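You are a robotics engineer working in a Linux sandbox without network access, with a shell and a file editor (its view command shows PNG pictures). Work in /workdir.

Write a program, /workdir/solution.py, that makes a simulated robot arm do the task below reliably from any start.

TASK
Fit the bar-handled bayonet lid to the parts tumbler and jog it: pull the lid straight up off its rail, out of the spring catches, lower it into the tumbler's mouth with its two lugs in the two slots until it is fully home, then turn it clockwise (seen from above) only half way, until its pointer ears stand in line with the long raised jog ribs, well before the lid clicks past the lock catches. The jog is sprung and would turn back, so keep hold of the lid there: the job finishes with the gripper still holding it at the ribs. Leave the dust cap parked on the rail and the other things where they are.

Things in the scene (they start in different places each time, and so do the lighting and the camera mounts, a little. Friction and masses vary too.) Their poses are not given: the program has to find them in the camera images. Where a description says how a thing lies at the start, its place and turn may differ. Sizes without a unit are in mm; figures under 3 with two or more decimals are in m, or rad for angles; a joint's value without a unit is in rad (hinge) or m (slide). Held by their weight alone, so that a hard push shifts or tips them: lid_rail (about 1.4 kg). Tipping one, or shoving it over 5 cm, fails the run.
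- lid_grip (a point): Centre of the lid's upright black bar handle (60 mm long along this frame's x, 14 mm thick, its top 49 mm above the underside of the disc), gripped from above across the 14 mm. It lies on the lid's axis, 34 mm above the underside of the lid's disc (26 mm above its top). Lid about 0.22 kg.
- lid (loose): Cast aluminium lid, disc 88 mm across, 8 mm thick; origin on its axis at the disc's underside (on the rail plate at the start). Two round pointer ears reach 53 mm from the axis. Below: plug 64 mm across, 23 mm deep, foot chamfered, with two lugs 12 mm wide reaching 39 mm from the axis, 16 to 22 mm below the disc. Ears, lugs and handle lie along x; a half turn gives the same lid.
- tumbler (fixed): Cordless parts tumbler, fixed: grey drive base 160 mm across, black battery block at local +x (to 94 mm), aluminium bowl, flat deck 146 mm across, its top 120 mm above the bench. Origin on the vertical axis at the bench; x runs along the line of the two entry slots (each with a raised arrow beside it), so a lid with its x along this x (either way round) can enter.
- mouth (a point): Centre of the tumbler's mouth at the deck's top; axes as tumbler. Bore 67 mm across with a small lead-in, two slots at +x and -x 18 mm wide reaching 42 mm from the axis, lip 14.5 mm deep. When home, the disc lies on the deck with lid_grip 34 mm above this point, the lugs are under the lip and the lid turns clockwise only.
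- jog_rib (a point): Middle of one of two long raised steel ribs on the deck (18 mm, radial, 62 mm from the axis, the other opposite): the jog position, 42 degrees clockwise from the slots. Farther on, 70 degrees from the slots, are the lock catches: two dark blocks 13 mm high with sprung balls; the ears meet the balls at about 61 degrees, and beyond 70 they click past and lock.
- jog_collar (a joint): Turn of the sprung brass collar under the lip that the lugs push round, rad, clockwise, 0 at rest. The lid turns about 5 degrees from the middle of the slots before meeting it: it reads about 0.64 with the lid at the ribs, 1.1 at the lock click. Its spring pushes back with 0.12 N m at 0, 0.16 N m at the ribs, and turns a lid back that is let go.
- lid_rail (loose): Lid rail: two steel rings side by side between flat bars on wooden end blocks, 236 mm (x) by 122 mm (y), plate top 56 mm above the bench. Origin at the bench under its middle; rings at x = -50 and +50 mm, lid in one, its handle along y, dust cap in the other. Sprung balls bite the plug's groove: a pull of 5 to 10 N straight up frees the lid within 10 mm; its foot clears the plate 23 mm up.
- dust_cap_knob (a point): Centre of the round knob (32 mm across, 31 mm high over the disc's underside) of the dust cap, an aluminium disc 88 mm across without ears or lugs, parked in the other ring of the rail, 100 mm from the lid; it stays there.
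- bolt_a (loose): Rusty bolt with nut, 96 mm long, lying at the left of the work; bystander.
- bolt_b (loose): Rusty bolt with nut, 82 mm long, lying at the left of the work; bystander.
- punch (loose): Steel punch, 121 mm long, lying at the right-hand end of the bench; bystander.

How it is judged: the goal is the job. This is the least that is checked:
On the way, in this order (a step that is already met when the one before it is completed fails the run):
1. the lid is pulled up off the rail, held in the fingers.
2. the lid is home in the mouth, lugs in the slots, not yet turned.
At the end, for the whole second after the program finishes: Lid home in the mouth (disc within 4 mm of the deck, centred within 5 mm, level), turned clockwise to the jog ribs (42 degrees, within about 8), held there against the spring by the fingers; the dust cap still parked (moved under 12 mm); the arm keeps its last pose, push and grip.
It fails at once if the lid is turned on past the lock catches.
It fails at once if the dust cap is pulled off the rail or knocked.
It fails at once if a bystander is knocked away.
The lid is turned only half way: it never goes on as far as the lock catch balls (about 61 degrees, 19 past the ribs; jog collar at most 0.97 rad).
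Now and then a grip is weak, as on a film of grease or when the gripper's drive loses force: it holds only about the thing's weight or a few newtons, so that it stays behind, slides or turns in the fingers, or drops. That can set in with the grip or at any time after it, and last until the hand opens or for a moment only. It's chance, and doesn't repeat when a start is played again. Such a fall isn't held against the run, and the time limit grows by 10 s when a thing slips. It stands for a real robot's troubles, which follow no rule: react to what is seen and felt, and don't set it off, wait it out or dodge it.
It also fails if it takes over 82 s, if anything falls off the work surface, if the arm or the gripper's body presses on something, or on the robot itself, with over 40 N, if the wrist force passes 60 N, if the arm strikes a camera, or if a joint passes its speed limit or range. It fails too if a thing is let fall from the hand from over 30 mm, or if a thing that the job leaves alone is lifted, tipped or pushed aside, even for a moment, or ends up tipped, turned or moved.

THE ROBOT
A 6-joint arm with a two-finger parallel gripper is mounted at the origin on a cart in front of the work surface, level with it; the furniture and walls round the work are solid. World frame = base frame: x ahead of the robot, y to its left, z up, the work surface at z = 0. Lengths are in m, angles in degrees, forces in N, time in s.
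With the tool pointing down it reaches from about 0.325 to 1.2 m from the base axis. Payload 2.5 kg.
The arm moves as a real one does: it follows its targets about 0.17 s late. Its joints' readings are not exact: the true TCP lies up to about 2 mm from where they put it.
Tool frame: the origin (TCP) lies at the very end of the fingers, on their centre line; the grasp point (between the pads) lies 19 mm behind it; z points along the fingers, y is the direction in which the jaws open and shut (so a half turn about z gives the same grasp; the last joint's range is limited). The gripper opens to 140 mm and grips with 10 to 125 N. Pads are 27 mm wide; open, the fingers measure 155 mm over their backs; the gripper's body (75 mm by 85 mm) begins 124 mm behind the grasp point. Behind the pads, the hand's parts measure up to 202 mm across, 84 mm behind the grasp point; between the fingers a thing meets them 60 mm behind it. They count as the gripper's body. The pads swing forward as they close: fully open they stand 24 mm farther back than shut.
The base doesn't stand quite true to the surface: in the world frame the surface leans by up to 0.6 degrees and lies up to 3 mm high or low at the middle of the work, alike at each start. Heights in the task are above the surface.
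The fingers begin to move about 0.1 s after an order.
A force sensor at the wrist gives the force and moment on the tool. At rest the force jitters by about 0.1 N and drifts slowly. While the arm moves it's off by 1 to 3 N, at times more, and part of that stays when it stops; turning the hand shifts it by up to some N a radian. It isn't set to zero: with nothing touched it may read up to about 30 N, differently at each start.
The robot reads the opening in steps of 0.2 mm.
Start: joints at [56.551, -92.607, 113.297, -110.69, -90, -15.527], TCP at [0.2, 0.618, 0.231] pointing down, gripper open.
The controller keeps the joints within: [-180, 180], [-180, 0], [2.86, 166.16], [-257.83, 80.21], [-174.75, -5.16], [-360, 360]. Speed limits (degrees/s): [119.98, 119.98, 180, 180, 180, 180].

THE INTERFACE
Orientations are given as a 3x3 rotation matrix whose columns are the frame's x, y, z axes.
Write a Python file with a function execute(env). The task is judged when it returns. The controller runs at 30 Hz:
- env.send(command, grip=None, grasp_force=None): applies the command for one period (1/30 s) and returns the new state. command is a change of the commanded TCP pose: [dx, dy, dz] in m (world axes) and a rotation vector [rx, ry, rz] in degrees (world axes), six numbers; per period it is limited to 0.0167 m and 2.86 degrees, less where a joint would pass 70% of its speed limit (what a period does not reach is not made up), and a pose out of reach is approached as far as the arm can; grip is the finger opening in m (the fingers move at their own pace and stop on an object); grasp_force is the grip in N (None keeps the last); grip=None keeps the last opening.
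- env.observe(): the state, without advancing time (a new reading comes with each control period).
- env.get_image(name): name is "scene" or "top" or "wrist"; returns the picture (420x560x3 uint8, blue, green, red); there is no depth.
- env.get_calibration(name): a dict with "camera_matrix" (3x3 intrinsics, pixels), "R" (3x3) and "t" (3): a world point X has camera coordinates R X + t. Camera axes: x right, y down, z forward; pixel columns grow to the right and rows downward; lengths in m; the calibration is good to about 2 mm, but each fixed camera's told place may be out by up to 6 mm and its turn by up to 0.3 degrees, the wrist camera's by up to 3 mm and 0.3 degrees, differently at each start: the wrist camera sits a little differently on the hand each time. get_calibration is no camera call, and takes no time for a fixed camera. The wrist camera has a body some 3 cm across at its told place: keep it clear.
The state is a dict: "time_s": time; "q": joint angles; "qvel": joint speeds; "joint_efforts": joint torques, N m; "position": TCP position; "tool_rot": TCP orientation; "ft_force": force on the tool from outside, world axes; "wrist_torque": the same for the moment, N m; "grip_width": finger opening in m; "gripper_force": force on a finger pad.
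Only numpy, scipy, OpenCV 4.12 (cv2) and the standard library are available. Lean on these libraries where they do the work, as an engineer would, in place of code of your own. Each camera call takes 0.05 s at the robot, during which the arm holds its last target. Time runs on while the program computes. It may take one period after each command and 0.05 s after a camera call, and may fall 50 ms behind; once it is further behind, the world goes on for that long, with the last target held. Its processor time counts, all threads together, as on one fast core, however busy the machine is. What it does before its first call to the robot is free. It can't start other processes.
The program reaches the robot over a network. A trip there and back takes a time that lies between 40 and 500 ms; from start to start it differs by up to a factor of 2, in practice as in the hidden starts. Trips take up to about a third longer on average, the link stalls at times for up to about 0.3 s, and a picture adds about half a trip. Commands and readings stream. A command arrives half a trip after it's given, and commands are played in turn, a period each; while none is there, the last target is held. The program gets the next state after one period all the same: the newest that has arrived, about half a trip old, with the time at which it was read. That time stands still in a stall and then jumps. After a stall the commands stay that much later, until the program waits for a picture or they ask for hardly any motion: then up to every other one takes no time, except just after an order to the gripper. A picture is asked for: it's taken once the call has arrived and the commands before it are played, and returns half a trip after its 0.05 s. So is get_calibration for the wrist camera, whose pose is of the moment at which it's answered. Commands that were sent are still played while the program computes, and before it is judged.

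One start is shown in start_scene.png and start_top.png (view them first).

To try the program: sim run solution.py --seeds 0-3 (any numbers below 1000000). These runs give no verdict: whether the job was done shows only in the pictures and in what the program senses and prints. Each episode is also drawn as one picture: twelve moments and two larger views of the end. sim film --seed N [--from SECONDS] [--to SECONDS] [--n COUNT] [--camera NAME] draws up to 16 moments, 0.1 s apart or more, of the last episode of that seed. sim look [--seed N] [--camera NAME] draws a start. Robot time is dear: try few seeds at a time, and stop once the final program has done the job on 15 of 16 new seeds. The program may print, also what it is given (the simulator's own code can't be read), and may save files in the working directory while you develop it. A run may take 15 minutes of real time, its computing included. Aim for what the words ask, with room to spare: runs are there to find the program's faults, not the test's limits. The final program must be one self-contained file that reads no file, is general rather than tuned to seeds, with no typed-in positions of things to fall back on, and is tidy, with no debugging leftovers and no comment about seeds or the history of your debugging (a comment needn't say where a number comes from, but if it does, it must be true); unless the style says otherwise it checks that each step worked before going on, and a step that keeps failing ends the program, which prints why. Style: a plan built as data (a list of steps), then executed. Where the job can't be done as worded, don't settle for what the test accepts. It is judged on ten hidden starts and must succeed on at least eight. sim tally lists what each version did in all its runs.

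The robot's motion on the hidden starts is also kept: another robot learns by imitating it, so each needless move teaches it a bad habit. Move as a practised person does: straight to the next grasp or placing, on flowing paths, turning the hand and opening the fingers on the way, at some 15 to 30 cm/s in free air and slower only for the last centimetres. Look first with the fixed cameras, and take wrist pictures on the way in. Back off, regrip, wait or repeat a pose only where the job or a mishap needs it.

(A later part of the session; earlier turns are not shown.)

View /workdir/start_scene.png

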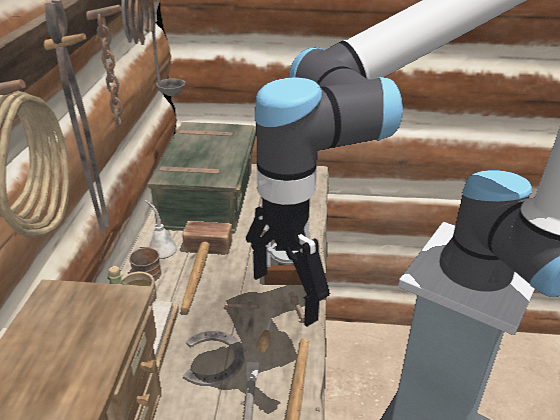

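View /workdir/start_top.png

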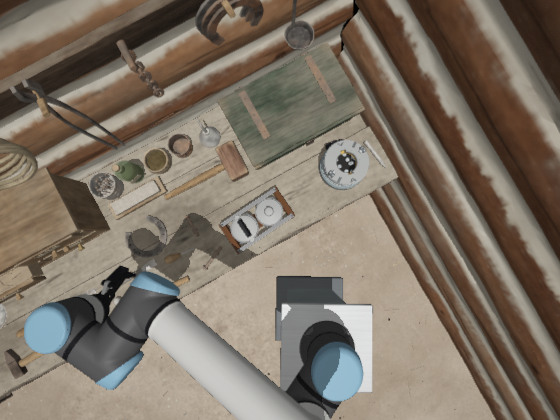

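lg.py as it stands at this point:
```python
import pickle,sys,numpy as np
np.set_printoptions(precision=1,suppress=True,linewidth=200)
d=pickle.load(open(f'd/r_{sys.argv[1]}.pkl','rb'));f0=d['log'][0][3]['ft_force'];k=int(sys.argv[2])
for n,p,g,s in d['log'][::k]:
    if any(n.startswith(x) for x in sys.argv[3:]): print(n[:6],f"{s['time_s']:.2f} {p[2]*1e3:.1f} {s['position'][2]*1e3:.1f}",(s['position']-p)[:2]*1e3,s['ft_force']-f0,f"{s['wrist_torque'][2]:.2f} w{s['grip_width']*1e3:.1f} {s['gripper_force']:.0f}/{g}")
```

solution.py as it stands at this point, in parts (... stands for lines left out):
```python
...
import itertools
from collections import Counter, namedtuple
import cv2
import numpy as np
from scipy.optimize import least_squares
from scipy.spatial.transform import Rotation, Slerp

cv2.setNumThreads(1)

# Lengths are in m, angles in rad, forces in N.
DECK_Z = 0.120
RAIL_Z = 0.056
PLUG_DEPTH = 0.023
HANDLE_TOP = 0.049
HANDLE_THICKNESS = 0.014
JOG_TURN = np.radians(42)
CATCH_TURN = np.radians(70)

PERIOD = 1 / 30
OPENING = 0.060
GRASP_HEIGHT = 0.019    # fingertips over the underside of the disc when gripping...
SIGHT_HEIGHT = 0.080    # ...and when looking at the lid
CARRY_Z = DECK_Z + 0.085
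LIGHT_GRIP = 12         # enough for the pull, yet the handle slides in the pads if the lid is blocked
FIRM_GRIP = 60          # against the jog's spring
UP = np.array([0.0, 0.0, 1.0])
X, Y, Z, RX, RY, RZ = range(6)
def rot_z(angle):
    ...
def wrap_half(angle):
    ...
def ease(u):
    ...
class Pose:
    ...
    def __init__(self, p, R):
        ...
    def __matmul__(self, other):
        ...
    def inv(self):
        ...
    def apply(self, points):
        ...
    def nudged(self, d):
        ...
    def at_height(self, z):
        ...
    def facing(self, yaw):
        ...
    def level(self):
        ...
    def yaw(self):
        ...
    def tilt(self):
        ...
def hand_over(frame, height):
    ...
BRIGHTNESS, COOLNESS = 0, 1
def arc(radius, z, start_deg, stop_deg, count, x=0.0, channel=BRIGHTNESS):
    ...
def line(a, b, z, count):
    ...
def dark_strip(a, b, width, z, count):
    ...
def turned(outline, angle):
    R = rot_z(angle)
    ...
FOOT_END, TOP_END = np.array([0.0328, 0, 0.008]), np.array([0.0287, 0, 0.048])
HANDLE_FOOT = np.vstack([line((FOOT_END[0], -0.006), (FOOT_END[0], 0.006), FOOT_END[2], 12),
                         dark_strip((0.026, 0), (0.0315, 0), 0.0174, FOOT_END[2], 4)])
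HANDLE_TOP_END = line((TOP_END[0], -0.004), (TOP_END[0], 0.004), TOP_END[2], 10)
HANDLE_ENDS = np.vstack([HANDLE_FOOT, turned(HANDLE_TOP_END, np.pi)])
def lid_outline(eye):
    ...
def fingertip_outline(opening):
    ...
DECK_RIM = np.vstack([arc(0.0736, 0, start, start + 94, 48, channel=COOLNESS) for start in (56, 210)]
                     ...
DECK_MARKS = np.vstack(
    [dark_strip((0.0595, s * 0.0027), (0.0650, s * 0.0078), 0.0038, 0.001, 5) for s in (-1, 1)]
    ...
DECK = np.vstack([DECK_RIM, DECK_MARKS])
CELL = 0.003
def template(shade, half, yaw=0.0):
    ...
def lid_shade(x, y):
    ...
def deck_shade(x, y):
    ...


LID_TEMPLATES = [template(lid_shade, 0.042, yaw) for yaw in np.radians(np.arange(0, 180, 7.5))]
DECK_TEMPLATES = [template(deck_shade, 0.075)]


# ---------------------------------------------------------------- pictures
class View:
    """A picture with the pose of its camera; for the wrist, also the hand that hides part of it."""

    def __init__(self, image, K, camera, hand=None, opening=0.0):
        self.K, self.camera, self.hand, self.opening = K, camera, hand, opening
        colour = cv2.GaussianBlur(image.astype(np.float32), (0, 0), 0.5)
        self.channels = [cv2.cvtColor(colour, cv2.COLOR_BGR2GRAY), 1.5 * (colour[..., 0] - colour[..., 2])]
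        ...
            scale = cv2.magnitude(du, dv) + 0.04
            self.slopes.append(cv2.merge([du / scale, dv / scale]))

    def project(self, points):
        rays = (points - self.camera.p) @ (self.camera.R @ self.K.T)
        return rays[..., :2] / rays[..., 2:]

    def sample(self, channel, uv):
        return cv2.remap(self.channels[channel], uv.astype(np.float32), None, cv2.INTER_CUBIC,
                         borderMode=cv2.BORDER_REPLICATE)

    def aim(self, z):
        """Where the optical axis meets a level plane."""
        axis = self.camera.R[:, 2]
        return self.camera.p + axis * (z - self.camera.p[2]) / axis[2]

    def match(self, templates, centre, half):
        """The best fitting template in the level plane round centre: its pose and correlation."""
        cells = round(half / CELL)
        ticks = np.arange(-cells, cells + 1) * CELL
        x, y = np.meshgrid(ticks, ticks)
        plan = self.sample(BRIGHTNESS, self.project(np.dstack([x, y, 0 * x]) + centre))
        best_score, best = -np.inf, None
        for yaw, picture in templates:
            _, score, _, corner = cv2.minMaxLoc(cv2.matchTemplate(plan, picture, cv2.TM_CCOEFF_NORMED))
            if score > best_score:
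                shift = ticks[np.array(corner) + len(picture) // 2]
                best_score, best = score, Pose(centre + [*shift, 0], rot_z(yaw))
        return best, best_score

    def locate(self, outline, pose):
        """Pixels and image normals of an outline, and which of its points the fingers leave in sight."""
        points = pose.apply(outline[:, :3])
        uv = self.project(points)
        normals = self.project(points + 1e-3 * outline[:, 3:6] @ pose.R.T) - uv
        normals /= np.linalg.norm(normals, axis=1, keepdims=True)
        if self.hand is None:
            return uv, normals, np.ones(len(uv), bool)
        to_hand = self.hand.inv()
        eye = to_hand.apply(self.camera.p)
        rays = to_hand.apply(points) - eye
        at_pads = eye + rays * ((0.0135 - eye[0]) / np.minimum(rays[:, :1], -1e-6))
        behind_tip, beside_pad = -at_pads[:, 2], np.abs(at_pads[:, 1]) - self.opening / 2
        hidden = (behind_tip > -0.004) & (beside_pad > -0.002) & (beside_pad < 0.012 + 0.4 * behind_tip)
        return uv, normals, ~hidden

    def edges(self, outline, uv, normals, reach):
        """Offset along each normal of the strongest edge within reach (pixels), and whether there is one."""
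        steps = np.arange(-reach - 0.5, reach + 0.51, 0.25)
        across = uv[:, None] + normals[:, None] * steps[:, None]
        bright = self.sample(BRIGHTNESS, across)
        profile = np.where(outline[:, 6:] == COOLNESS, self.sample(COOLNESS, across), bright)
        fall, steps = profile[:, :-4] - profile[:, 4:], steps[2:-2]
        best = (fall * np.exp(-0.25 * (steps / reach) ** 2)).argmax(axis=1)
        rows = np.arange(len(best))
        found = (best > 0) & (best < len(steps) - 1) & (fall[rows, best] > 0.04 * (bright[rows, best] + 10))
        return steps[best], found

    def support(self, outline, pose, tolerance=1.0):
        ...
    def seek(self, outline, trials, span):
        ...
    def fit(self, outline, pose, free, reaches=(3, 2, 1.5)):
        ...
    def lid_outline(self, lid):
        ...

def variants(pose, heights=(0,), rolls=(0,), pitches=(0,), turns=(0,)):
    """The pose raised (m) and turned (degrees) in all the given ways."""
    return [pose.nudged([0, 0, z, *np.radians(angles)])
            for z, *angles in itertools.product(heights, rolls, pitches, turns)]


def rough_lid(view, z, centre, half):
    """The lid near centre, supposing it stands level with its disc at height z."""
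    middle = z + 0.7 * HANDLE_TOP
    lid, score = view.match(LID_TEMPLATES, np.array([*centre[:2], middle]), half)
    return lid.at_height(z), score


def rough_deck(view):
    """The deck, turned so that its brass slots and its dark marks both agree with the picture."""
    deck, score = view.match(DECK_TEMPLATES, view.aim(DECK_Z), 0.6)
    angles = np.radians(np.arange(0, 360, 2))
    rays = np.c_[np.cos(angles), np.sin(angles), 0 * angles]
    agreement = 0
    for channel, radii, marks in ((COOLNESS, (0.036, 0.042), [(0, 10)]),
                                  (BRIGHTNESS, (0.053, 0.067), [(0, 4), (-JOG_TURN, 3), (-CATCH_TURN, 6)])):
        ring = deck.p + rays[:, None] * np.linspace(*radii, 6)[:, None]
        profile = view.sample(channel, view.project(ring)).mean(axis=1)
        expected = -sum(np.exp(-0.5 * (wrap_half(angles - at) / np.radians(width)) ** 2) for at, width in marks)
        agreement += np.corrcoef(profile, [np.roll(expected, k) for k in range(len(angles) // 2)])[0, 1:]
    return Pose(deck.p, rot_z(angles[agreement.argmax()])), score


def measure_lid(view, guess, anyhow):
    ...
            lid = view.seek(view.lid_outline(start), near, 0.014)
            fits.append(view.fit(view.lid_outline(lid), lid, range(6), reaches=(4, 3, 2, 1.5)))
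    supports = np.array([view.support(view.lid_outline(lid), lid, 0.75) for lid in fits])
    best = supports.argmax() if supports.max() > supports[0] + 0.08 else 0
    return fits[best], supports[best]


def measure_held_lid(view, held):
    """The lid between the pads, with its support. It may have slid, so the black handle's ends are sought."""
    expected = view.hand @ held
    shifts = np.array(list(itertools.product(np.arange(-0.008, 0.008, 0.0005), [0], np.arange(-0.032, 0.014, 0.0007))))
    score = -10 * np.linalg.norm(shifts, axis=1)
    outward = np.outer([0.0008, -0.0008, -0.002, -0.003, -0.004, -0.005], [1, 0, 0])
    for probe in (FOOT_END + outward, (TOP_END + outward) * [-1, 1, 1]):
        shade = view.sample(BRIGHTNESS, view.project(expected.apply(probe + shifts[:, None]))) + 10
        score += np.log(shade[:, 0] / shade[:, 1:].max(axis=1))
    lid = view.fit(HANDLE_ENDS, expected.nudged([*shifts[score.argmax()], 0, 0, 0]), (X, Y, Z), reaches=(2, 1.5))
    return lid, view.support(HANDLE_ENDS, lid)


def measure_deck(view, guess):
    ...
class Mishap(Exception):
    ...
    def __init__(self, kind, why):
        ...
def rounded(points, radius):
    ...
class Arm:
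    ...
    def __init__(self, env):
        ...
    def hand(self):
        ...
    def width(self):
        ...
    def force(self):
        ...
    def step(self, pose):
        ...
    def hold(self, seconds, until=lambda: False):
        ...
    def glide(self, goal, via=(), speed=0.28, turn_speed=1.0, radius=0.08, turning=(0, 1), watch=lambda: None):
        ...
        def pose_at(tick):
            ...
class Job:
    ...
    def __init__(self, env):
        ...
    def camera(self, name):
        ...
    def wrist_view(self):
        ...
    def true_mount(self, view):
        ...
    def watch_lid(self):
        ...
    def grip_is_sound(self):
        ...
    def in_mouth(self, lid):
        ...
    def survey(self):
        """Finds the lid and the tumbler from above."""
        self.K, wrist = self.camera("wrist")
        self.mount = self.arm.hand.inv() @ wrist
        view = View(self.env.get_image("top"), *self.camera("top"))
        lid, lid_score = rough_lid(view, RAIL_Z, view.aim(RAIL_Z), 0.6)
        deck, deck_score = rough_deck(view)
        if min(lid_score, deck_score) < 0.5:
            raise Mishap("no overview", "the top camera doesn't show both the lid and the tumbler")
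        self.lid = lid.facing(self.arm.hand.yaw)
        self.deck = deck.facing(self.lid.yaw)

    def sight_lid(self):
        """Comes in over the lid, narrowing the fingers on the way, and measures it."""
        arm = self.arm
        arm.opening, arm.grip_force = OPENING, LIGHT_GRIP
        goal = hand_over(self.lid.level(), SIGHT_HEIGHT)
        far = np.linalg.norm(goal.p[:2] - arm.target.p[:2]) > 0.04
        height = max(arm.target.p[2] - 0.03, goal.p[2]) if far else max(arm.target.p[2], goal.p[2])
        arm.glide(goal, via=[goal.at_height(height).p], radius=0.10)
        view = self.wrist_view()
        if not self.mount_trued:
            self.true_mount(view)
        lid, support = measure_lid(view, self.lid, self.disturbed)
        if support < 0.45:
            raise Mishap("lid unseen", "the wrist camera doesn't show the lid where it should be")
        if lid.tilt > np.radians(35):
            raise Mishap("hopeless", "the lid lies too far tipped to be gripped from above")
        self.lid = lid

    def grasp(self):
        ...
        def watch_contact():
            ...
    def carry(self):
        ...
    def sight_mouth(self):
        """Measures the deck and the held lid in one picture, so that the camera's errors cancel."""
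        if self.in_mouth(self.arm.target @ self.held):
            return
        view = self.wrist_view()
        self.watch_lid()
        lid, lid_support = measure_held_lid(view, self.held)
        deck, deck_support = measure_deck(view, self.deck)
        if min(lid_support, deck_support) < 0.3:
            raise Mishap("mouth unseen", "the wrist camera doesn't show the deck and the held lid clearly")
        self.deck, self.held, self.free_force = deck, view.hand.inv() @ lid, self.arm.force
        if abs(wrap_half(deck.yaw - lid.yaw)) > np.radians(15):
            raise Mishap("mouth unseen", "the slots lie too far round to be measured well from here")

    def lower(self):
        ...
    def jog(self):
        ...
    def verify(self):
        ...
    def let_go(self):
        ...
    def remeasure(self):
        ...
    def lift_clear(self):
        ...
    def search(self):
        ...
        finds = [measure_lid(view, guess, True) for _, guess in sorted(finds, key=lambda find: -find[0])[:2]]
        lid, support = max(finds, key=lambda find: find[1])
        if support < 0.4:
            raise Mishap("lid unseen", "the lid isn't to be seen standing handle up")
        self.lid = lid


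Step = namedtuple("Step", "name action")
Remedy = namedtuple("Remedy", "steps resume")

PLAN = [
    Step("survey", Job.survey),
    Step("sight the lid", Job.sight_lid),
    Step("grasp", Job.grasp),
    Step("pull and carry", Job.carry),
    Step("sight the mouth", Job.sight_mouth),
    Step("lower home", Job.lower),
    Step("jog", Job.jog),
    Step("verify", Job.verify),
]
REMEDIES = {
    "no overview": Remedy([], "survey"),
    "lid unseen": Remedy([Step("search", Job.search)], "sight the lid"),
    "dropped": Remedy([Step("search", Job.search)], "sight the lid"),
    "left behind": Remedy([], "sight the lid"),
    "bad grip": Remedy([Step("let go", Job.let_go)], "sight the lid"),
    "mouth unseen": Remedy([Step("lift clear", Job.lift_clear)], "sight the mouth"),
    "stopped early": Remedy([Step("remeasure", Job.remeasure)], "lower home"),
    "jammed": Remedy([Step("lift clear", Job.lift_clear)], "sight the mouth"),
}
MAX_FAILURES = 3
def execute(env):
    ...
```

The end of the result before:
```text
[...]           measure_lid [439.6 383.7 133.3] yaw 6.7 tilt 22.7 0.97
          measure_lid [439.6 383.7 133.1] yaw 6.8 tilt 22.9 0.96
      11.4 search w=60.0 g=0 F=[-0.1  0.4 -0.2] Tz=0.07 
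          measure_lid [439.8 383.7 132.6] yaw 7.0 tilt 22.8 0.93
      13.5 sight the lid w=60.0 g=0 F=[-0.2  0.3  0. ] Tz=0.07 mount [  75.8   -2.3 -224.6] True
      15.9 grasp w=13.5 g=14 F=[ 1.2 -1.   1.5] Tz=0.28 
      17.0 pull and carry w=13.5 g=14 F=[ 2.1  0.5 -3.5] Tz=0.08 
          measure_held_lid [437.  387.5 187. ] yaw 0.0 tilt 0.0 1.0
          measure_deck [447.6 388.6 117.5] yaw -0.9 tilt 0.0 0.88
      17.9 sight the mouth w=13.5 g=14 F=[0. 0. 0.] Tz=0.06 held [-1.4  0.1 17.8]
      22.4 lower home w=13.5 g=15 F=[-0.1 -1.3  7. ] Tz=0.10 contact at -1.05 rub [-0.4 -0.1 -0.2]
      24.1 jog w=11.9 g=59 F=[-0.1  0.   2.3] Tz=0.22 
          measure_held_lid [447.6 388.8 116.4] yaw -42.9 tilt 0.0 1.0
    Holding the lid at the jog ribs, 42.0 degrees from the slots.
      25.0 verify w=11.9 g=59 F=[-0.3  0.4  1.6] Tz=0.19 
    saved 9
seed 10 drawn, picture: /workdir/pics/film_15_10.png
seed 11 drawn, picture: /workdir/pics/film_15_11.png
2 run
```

```bash
cd /workdir; python3 lg.py 7 1 pull | awk '{$1="";$2="";print}' | awk '($3>72.9 && $3<125)' | head -70; python3 -c "
import pickle,cv2,numpy as np
o=[]
for k in(6,8,9):
    d=pickle.load(open(f'd/r_{k}.pkl','rb'));P=[p['im'] for p in d['pics'] if p['step']=='search'];o.append(np.vstack([P[0],P[-1]]))
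cv2.imwrite('m.png',cv2.resize(np.hstack(o),None,fx=1.2,fy=1.2))"
```

View /workdir/m.png

View /workdir/pics/film_13_9.png

```text
  5.60 72.9 73.0 [0.1 0.1] [-0.8 -0.6 1.5] 0.05 w13.5 14/12
  5.63 73.0 73.0 [0.1 0.1] [-0.9 -0.4 2.2] 0.05 w13.5 14/12
  5.71 74.5 73.0 [0.1 0.1] [-1. -0.6 2.4] 0.03 w13.5 14/12
  5.74 76.1 73.0 [0.1 0.1] [-1.1 -0.5 2.5] 0.05 w13.5 14/12
  5.76 78.2 73.0 [0.2 0.1] [-0.4 -0.4 1.3] 0.04 w13.5 14/12
  5.78 81.1 73.0 [0.1 0.1] [-0.6 -0.4 1.8] 0.05 w13.5 14/12
  5.85 89.0 73.0 [0.2 0.1] [-0.7 -0.3 1.7] 0.04 w13.5 14/12
  5.92 94.1 73.0 [0.1 0.1] [-0.8 -0.4 1.6] 0.05 w13.5 14/12
  5.95 100.0 73.0 [0.1 0.1] [-0.7 -0.4 1.8] 0.06 w13.5 14/12
  5.98 106.5 73.0 [0.1 0.1] [-0.7 -0.3 1.7] 0.05 w13.5 14/12
  6.03 121.2 73.0 [0.1 0.1] [-0.3 -0.2 1.1] 0.05 w13.5 14/12
  6.06 129.2 73.0 [0.1 0.1] [ 0.1 -0.2 -0.5] 0.06 w13.5 14/12
  6.09 137.4 73.0 [-0.3 0.4] [ 0.2 -0.4 -1.6] 0.06 w13.5 14/12
  6.14 145.7 73.4 [-0.9 1.1] [ 0.2 -0.4 -2. ] 0.06 w13.5 14/12
  6.17 153.8 74.0 [-2. 2.5] [ 0.1 -0.6 -2.2] 0.06 w13.5 14/12
  6.21 161.8 75.1 [-3.3 4.4] [-0. -0.1 -2.6] 0.05 w13.5 13/12
  6.24 169.5 76.5 [-5.3 7. ] [-0.1 -0.4 -2.1] 0.06 w13.5 13/12
  6.28 176.7 79.2 [-7.7 10.4] [-0.1 -0.6 -2.2] 0.06 w13.5 12/12
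  6.32 183.3 82.0 [-10.7 14.6] [-0. 0.1 -2. ] 0.06 w13.5 12/12
  6.35 189.0 85.5 [-14.2 19.5] [-0.7 0. -2.6] 0.06 w13.3 12/12
  6.37 193.7 87.5 [-18.1 25.1] [-0.1 -0.1 -2.4] 0.05 w13.3 12/12
  6.37 197.6 87.5 [-22.4 31.1] [-0.1 -0.1 -2.4] 0.05 w13.3 12/12
  6.40 200.5 92.0 [-26.9 37.5] [-1.1 -0.1 -2.8] 0.06 w13.3 12/12
  6.43 202.6 97.1 [-31.5 44.1] [-0.3 0. -2.5] 0.05 w13.3 12/12
  6.47 203.9 102.9 [-36.2 50.8] [-0.1 0. -2.5] 0.05 w12.8 11/12
  6.53 204.7 116.3 [-40.6 57.5] [ 0.6 1.6 -1.6] 0.04 w0.2 0/12
  6.57 205.0 123.6 [-44.5 63.1] [-0.2 1.6 -0.6] 0.06 w0.0 0/12
  11.04 145.6 73.0 [-0.7 1.2] [-0. -0.2 -1.4] 0.06 w13.5 14/12
  11.07 153.8 73.1 [-1.8 2.5] [-0.4 -0.2 -1.5] 0.06 w13.5 14/12
  11.11 161.8 73.4 [-3.2 4.4] [-0. -0.1 -1.2] 0.06 w13.5 14/12
  11.14 169.5 74.0 [-5.2 7.1] [-0.3 -0.5 -1.5] 0.05 w13.5 14/12
  11.18 176.7 75.0 [-7.6 10.4] [-0. -0.5 -1.5] 0.06 w13.5 13/12
  11.21 183.2 76.5 [-10.6 14.6] [ 0.1 -0.7 -2.4] 0.05 w13.5 13/12
  11.24 188.9 78.6 [-14.1 19.5] [ 0.6 -0.9 -2.3] 0.07 w13.5 12/12
  11.28 193.7 81.2 [-18.1 25.1] [ 0.3 -0.1 -2.2] 0.05 w13.5 12/12
  11.30 197.6 83.7 [-22.4 31.1] [ 0.1 -0.6 -2.1] 0.05 w13.5 12/12
  11.33 200.5 87.5 [-26.9 37.5] [-0.4 -0.9 -2.5] 0.05 w13.3 12/12
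  11.37 202.6 91.9 [-31.6 44.1] [-0.3 -1.2 -2. ] 0.06 w13.3 12/12
  11.40 203.9 97.1 [-36.2 50.8] [-0.1 -0.9 -2.4] 0.05 w13.3 12/12
  11.43 204.7 102.9 [-40.9 57.6] [-0.8 -0.2 -1.5] 0.06 w12.8 11/12
  11.47 205.0 109.3 [-45.7 64.4] [ 0.2 -1.3 0.6] 0.05 w2.5 0/12
  11.50 205.0 116.2 [-49.5 70.1] [-0.3 -1.5 -0.1] 0.06 w0.2 0/12
  16.11 176.2 73.2 [-7.6 10.3] [-0.3 -0. -3.3] 0.05 w13.5 14/12
  16.14 182.8 74.1 [-10.6 14.4] [ 1. -0.1 -4.4] 0.06 w13.5 14/12
  16.18 188.6 75.5 [-14.1 19.3] [-0.2 -0.1 -6.2] 0.04 w13.5 14/12
  16.24 193.4 79.7 [-18.2 24.7] [ 0.1 -0.4 -5.3] 0.05 w13.5 14/12
  16.27 197.3 82.9 [-22.4 30.7] [ 0.4 -0.1 -2.9] 0.06 w13.5 14/12
  16.32 200.3 87.9 [-26.8 37.1] [-0.8 -0.8 -2.7] 0.06 w13.5 14/12
  16.35 202.4 92.5 [-31.4 43.7] [ 0.2 -0.4 -4.1] 0.06 w13.5 14/12
  16.38 203.9 97.8 [-36.1 50.4] [ 0.7 0.8 -3.3] 0.06 w13.5 14/12
  16.42 204.7 103.8 [-40.8 57.2] [-0.4 1.2 -2.9] 0.06 w13.5 14/12
  16.46 205.0 112.0 [-45.4 64. ] [-0.1 1.1 -3.2] 0.06 w13.5 14/12
  16.49 205.0 119.1 [-50.1 70.7] [-0.7 -0.2 -3.5] 0.06 w13.5 14/12
```

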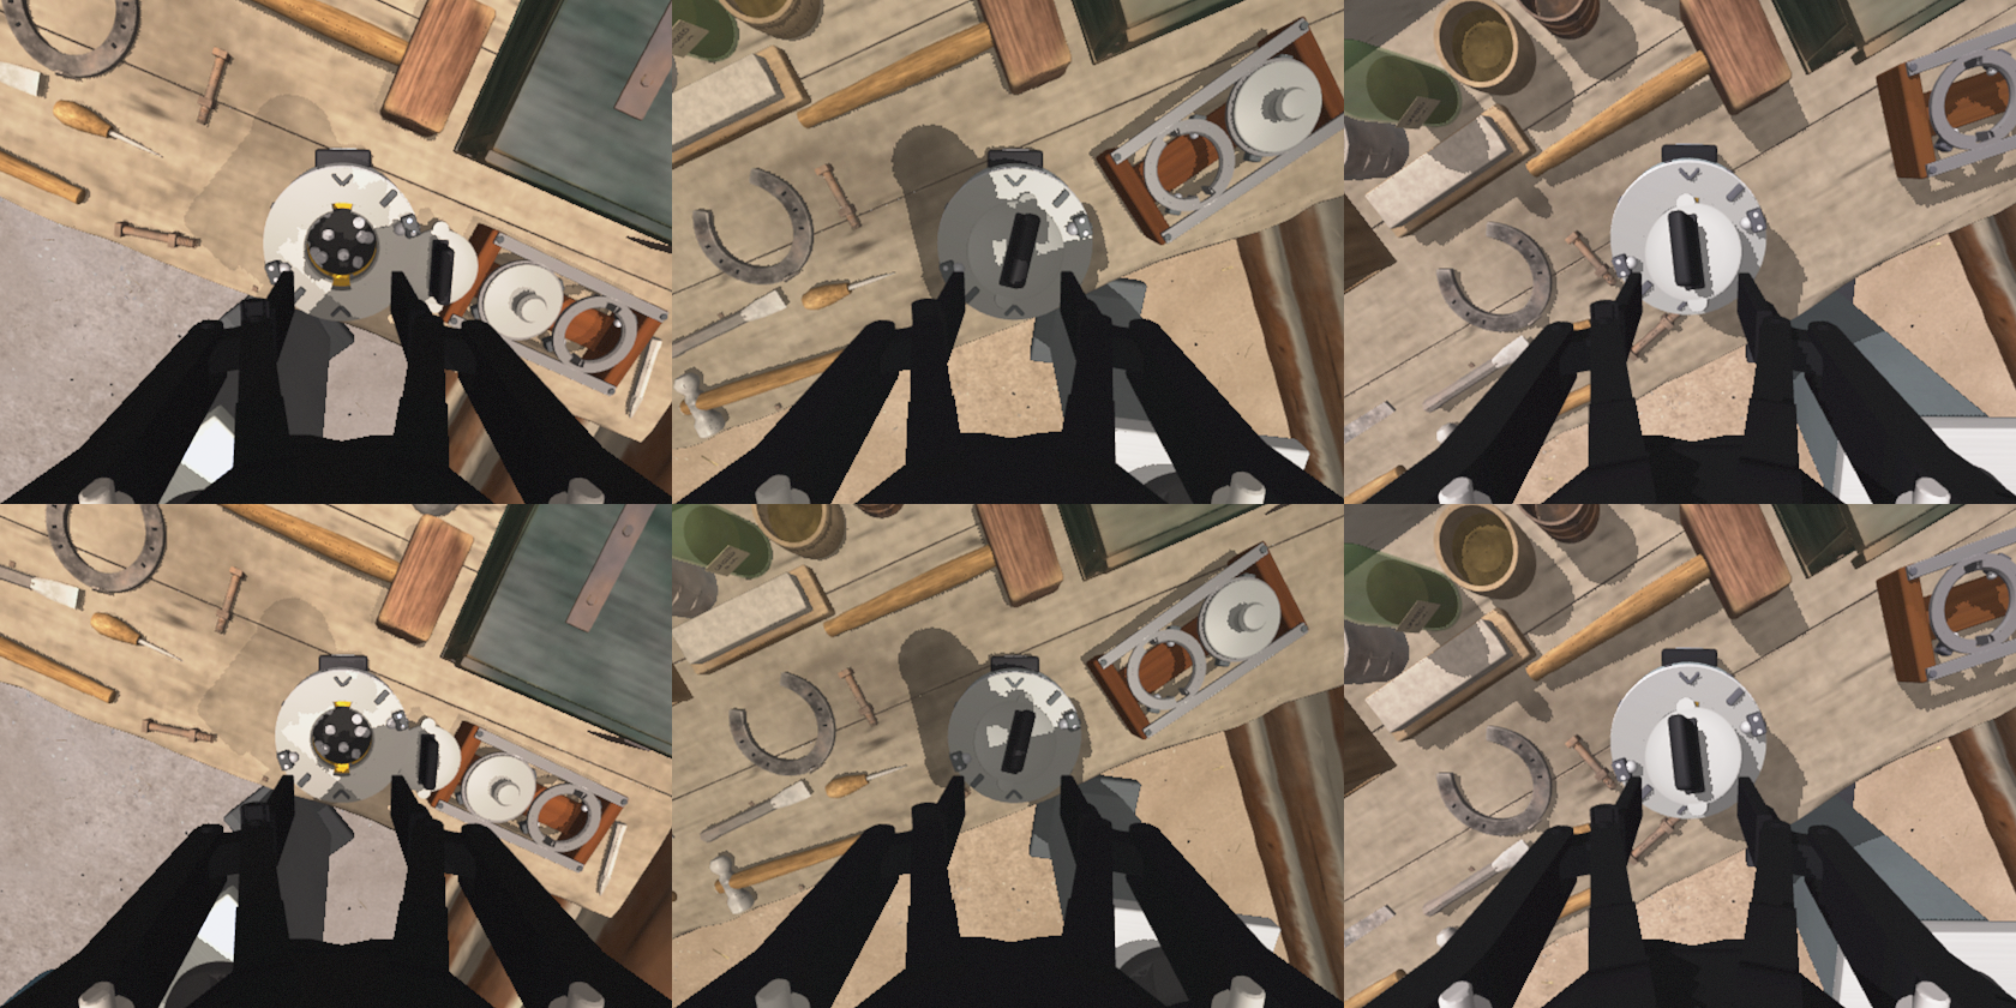

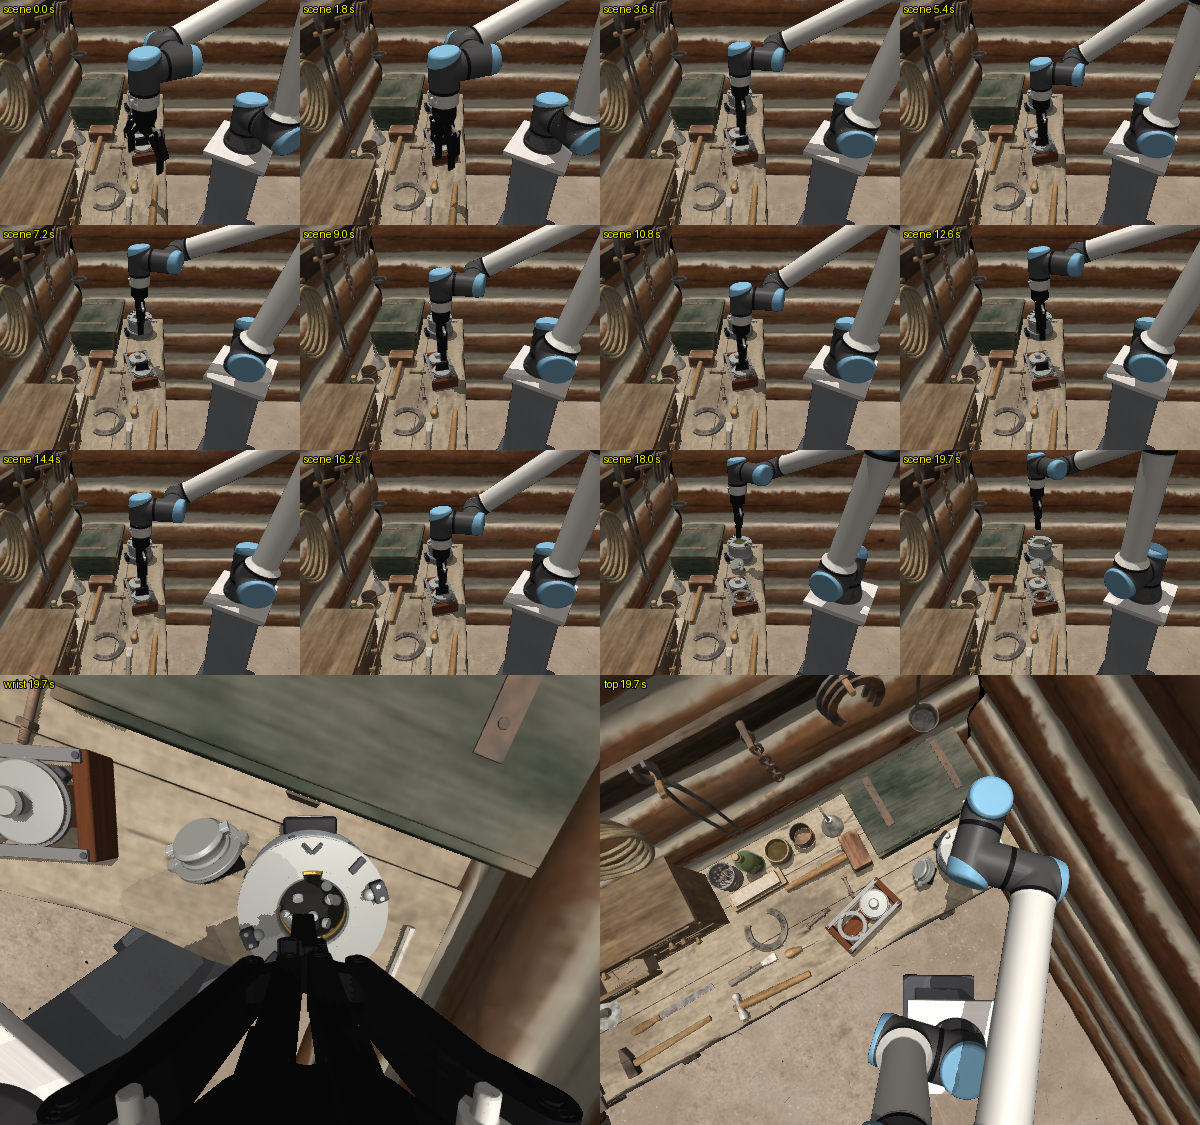

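```bash
cd /workdir; python3 - <<'E'
s=open('solution.py').read()
def rep(a,b,n=1):
    global s
    assert s.count(a)==n,a
    s=s.replace(a,b)
a=s.index('    def match(self');b=s.index('    def locate(')
s=s[:a]+'''    def metal(self):
        """A map that shadows hardly change: 0 for black, 1 for grey metal, 0.5 for anything coloured."""
        bright, cool = self.channels
        lit = np.clip((bright / np.median(bright[:len(bright) // 2]) - 0.35) / 0.2, 0, 1)
        coloured = np.clip((np.abs(cool) / (bright + 10) - 0.15) / 0.15, 0, 1)
        return (lit * (1 - 0.5 * coloured)).astype(np.float32)

    def match(self, image, templates, centre, half, count=1):
        """The best places for a template in the level plane round centre: their poses and correlations."""
        cells = round(half / CELL)
        ticks = np.arange(-cells, cells + 1) * CELL
        x, y = np.meshgrid(ticks, ticks)
        plan = sample(image, self.project(np.dstack([x, y, 0 * x]) + centre))
        plan += 0.02 * image.mean() * (np.indices(plan.shape).sum(axis=0) % 2)   # no flat patches to correlate with
        scores = np.array([cv2.matchTemplate(plan, picture, cv2.TM_CCOEFF_NORMED) for _, picture in templates])
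        finds = []
        for _ in range(count):
            index, row, column = np.unravel_index(scores.argmax(), scores.shape)
            yaw, picture = templates[index]
            shift = ticks[np.array([column, row]) + len(picture) // 2]
            finds.append((Pose(centre + [*shift, 0], rot_z(yaw)), scores[index, row, column]))
            scores[:, max(row - 10, 0):row + 11, max(column - 10, 0):column + 11] = -1
        return finds

'''+s[b:]
a=s.index('    def sample(self');b=s.index('    def aim(')
s=s[:a]+s[b:]
rep('''class View:''','''def sample(image, uv):
    return cv2.remap(image, uv.astype(np.float32), None, cv2.INTER_CUBIC, borderMode=cv2.BORDER_REPLICATE)


class View:''')
rep("self.sample(BRIGHTNESS, across)","sample(self.channels[BRIGHTNESS], across)")
rep("self.sample(COOLNESS, across)","sample(self.channels[COOLNESS], across)")
rep("view.sample(channel, view.project(ring))","sample(view.channels[channel], view.project(ring))")
rep("view.sample(BRIGHTNESS, view","sample(view.channels[BRIGHTNESS], view")
a=s.index('def rough_lid');b=s.index('def rough_deck')
s=s[:a]+'''def rough_lid(view):
    """The lid on its rail."""
    (lid, score), = view.match(view.channels[BRIGHTNESS], LID_TEMPLATES, view.aim(RAIL_Z + HANDLE_MIDDLE), 0.6)
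    return lid.at_height(RAIL_Z), score


'''+s[b:]
rep("deck, score = view.match(DECK_TEMPLATES, view.aim(DECK_Z), 0.6)","(deck, score), = view.match(view.channels[BRIGHTNESS], DECK_TEMPLATES, view.aim(DECK_Z), 0.6)")
rep("rough_lid(view, RAIL_Z, view.aim(RAIL_Z), 0.6)","rough_lid(view)")
rep("HANDLE_TOP = 0.049\n","HANDLE_TOP = 0.049\nHANDLE_MIDDLE = 0.034\n")
rep('''def measure_held_lid''','''def find_fallen_lid(view, spot, deck):
    """The lid standing handle up anywhere near spot: on the bench, the rail or the deck. With its support."""
    metal, guesses, finds = view.metal(), [], [(None, 0.0)]
    for z in (PLUG_DEPTH, RAIL_Z + 0.010, DECK_Z + 0.012):
        for lid, score in view.match(metal, LID_TEMPLATES, np.array([*spot[:2], z + HANDLE_MIDDLE]), 0.28, 3):
            if on_tumbler(lid, deck) == (z > DECK_Z):
                guesses.append((score, lid.at_height(z)))
    for _, guess in sorted(guesses, key=lambda guess: -guess[0])[:3]:
        lid, support = measure_lid(view, guess, True)
        if lid.p[2] > (DECK_Z if on_tumbler(lid, deck) else PLUG_DEPTH) - 0.015:
            finds.append((lid, support))
        if finds[-1][1] > 0.8:
            break
    return max(finds, key=lambda find: find[1])


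def on_tumbler(lid, deck):
    return np.linalg.norm(lid.p[:2] - deck.p[:2]) < 0.080


def measure_held_lid''')
a=s.index("        view = self.wrist_view()\n        finds = []");b=s.index("Step = namedtuple")
s=s[:a]+'''        lid, support = find_fallen_lid(self.wrist_view(), spot, self.deck)
        if support < 0.5:
            raise Mishap("lid unseen", "the lid isn't to be seen standing handle up")
        self.lid = lid.facing(goal.yaw)


'''+s[b:]
open('solution.py','w').write(s)
E
cat > t7.py <<'E'
import pickle,sys,time
import solution
from solution import *
np.set_printoptions(precision=1,suppress=True,linewidth=200)
ml=solution.measure_lid
def spy(v,g,a):
    r=ml(v,g,a);print('   ',g.p*1e3,np.degrees(g.yaw).round(),'->',r[0].p*1e3,np.degrees([r[0].yaw,r[0].tilt]),round(r[1],2));return r
solution.measure_lid=spy
out=[]
for k in sys.argv[1:]:
  d=pickle.load(open(f'd/r_{k}.pkl','rb'));m=d['pics'][-1]['mount'];print('run',k)
  f=[f for f in d['pics'][0]['fits'] if f[0]=='rough_deck'][0];deck=Pose(f[1],f[2])
  for p in d['pics'][1:]:
    if p['step']!='search':continue
    s=p['s'];H=Pose(s['position'],s['tool_rot']);v=View(p['im'],p['K'],H@Pose(*m),H,s['grip_width']);t=time.process_time()
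    P,sc=find_fallen_lid(v,H.p,deck);print(sc,time.process_time()-t)
    if P is None: continue
    M=v.lid_outline(P);uv,nn,seen=v.locate(M,P);o,f=v.edges(M,uv,nn,1.5);im=cv2.resize(p['im'],None,fx=4,fy=4,interpolation=cv2.INTER_CUBIC)
    for u,ff,oo in zip(uv[seen],f[seen],o[seen]): cv2.circle(im,tuple(((u+.5)*4).astype(int)),1,(0,160,0) if ff and abs(oo)<=.75 else (0,0,255),-1)
    c=uv.mean(0)*4;out.append(np.vstack([cv2.getRectSubPix(im,(480,480),tuple(c)),cv2.resize(cv2.cvtColor((v.metal()*255).astype('u1'),8),(480,360))]))
while len(out)%4:out.append(0*out[0])
cv2.imwrite('m.png',np.vstack([np.hstack(out[i:i+4]) for i in range(0,len(out),4)]))
E
python3 t7.py 6 8 9
```

View /workdir/m.png

```text
run 6
    [583.6 312.5  23. ] 120.0 -> [575.8 308.9  41.2] [118.3   0. ] 0.22
    [574.6 315.5  66. ] 120.0 -> [588.5 312.2  41.2] [118.1   0. ] 0.25
    [523.6 165.5  23. ] 60.0 -> [521.4 163.5  47.8] [51.2  5.1] 0.88
0.8761904761904762 1.80087448
    [583.6 312.5  23. ] 120.0 -> [579.7 302.7  40.5] [118.7   0. ] 0.24
    [523.6 165.5  23. ] 60.0 -> [521.6 163.7  46.4] [50.9  5.2] 0.83
0.8347826086956521 1.3913026389999996
    [520.6 165.5  23. ] 53.0 -> [521.5 163.9  46.8] [50.8  4.9] 0.83
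0.8292682926829268 0.9238279150000004
run 8
    [426.8 314.8 132. ] 172.0 -> [418.4 316.  127.3] [174.2  16.8] 0.59
    [432.8  80.8  66. ] 30.0 -> [427.1   1.  -33.2] [39.5 22.8] 0.42
    [459.8 182.8  23. ] 45.0 -> [468.7 188.7  25.6] [42.5 13.2] 0.43
0.5853658536585366 2.327902077
    [426.8 314.9 132. ] 172.0 -> [418.1 316.1 127. ] [174.  17.] 0.51
    [654.8 485.9  66. ] 0.0 -> [656.4 510.1  36.9] [ 1.8 26.4] 0.3
    [654.8 503.9  23. ] 0.0 -> [637.1 511.4  32.8] [-8.8 32. ] 0.26
0.5120481927710844 2.9232609729999997
    [426.8 314.8 132. ] 172.0 -> [417.  316.5 122.6] [174.   18.1] 0.59
    [579.8 314.8  23. ] 112.0 -> [579.  312.3  61.3] [117.7  32.8] 0.3
    [465.8 197.8  66. ] 45.0 -> [478.1 208.2  78.1] [44.8 16.4] 0.4
0.5903614457831325 3.163406630999999
run 9
    [444.6 384.6 132. ] 7.0 -> [439.6 383.7 133.2] [ 6.9 22.8] 0.97
0.9695121951219512 0.6861891790000012
```

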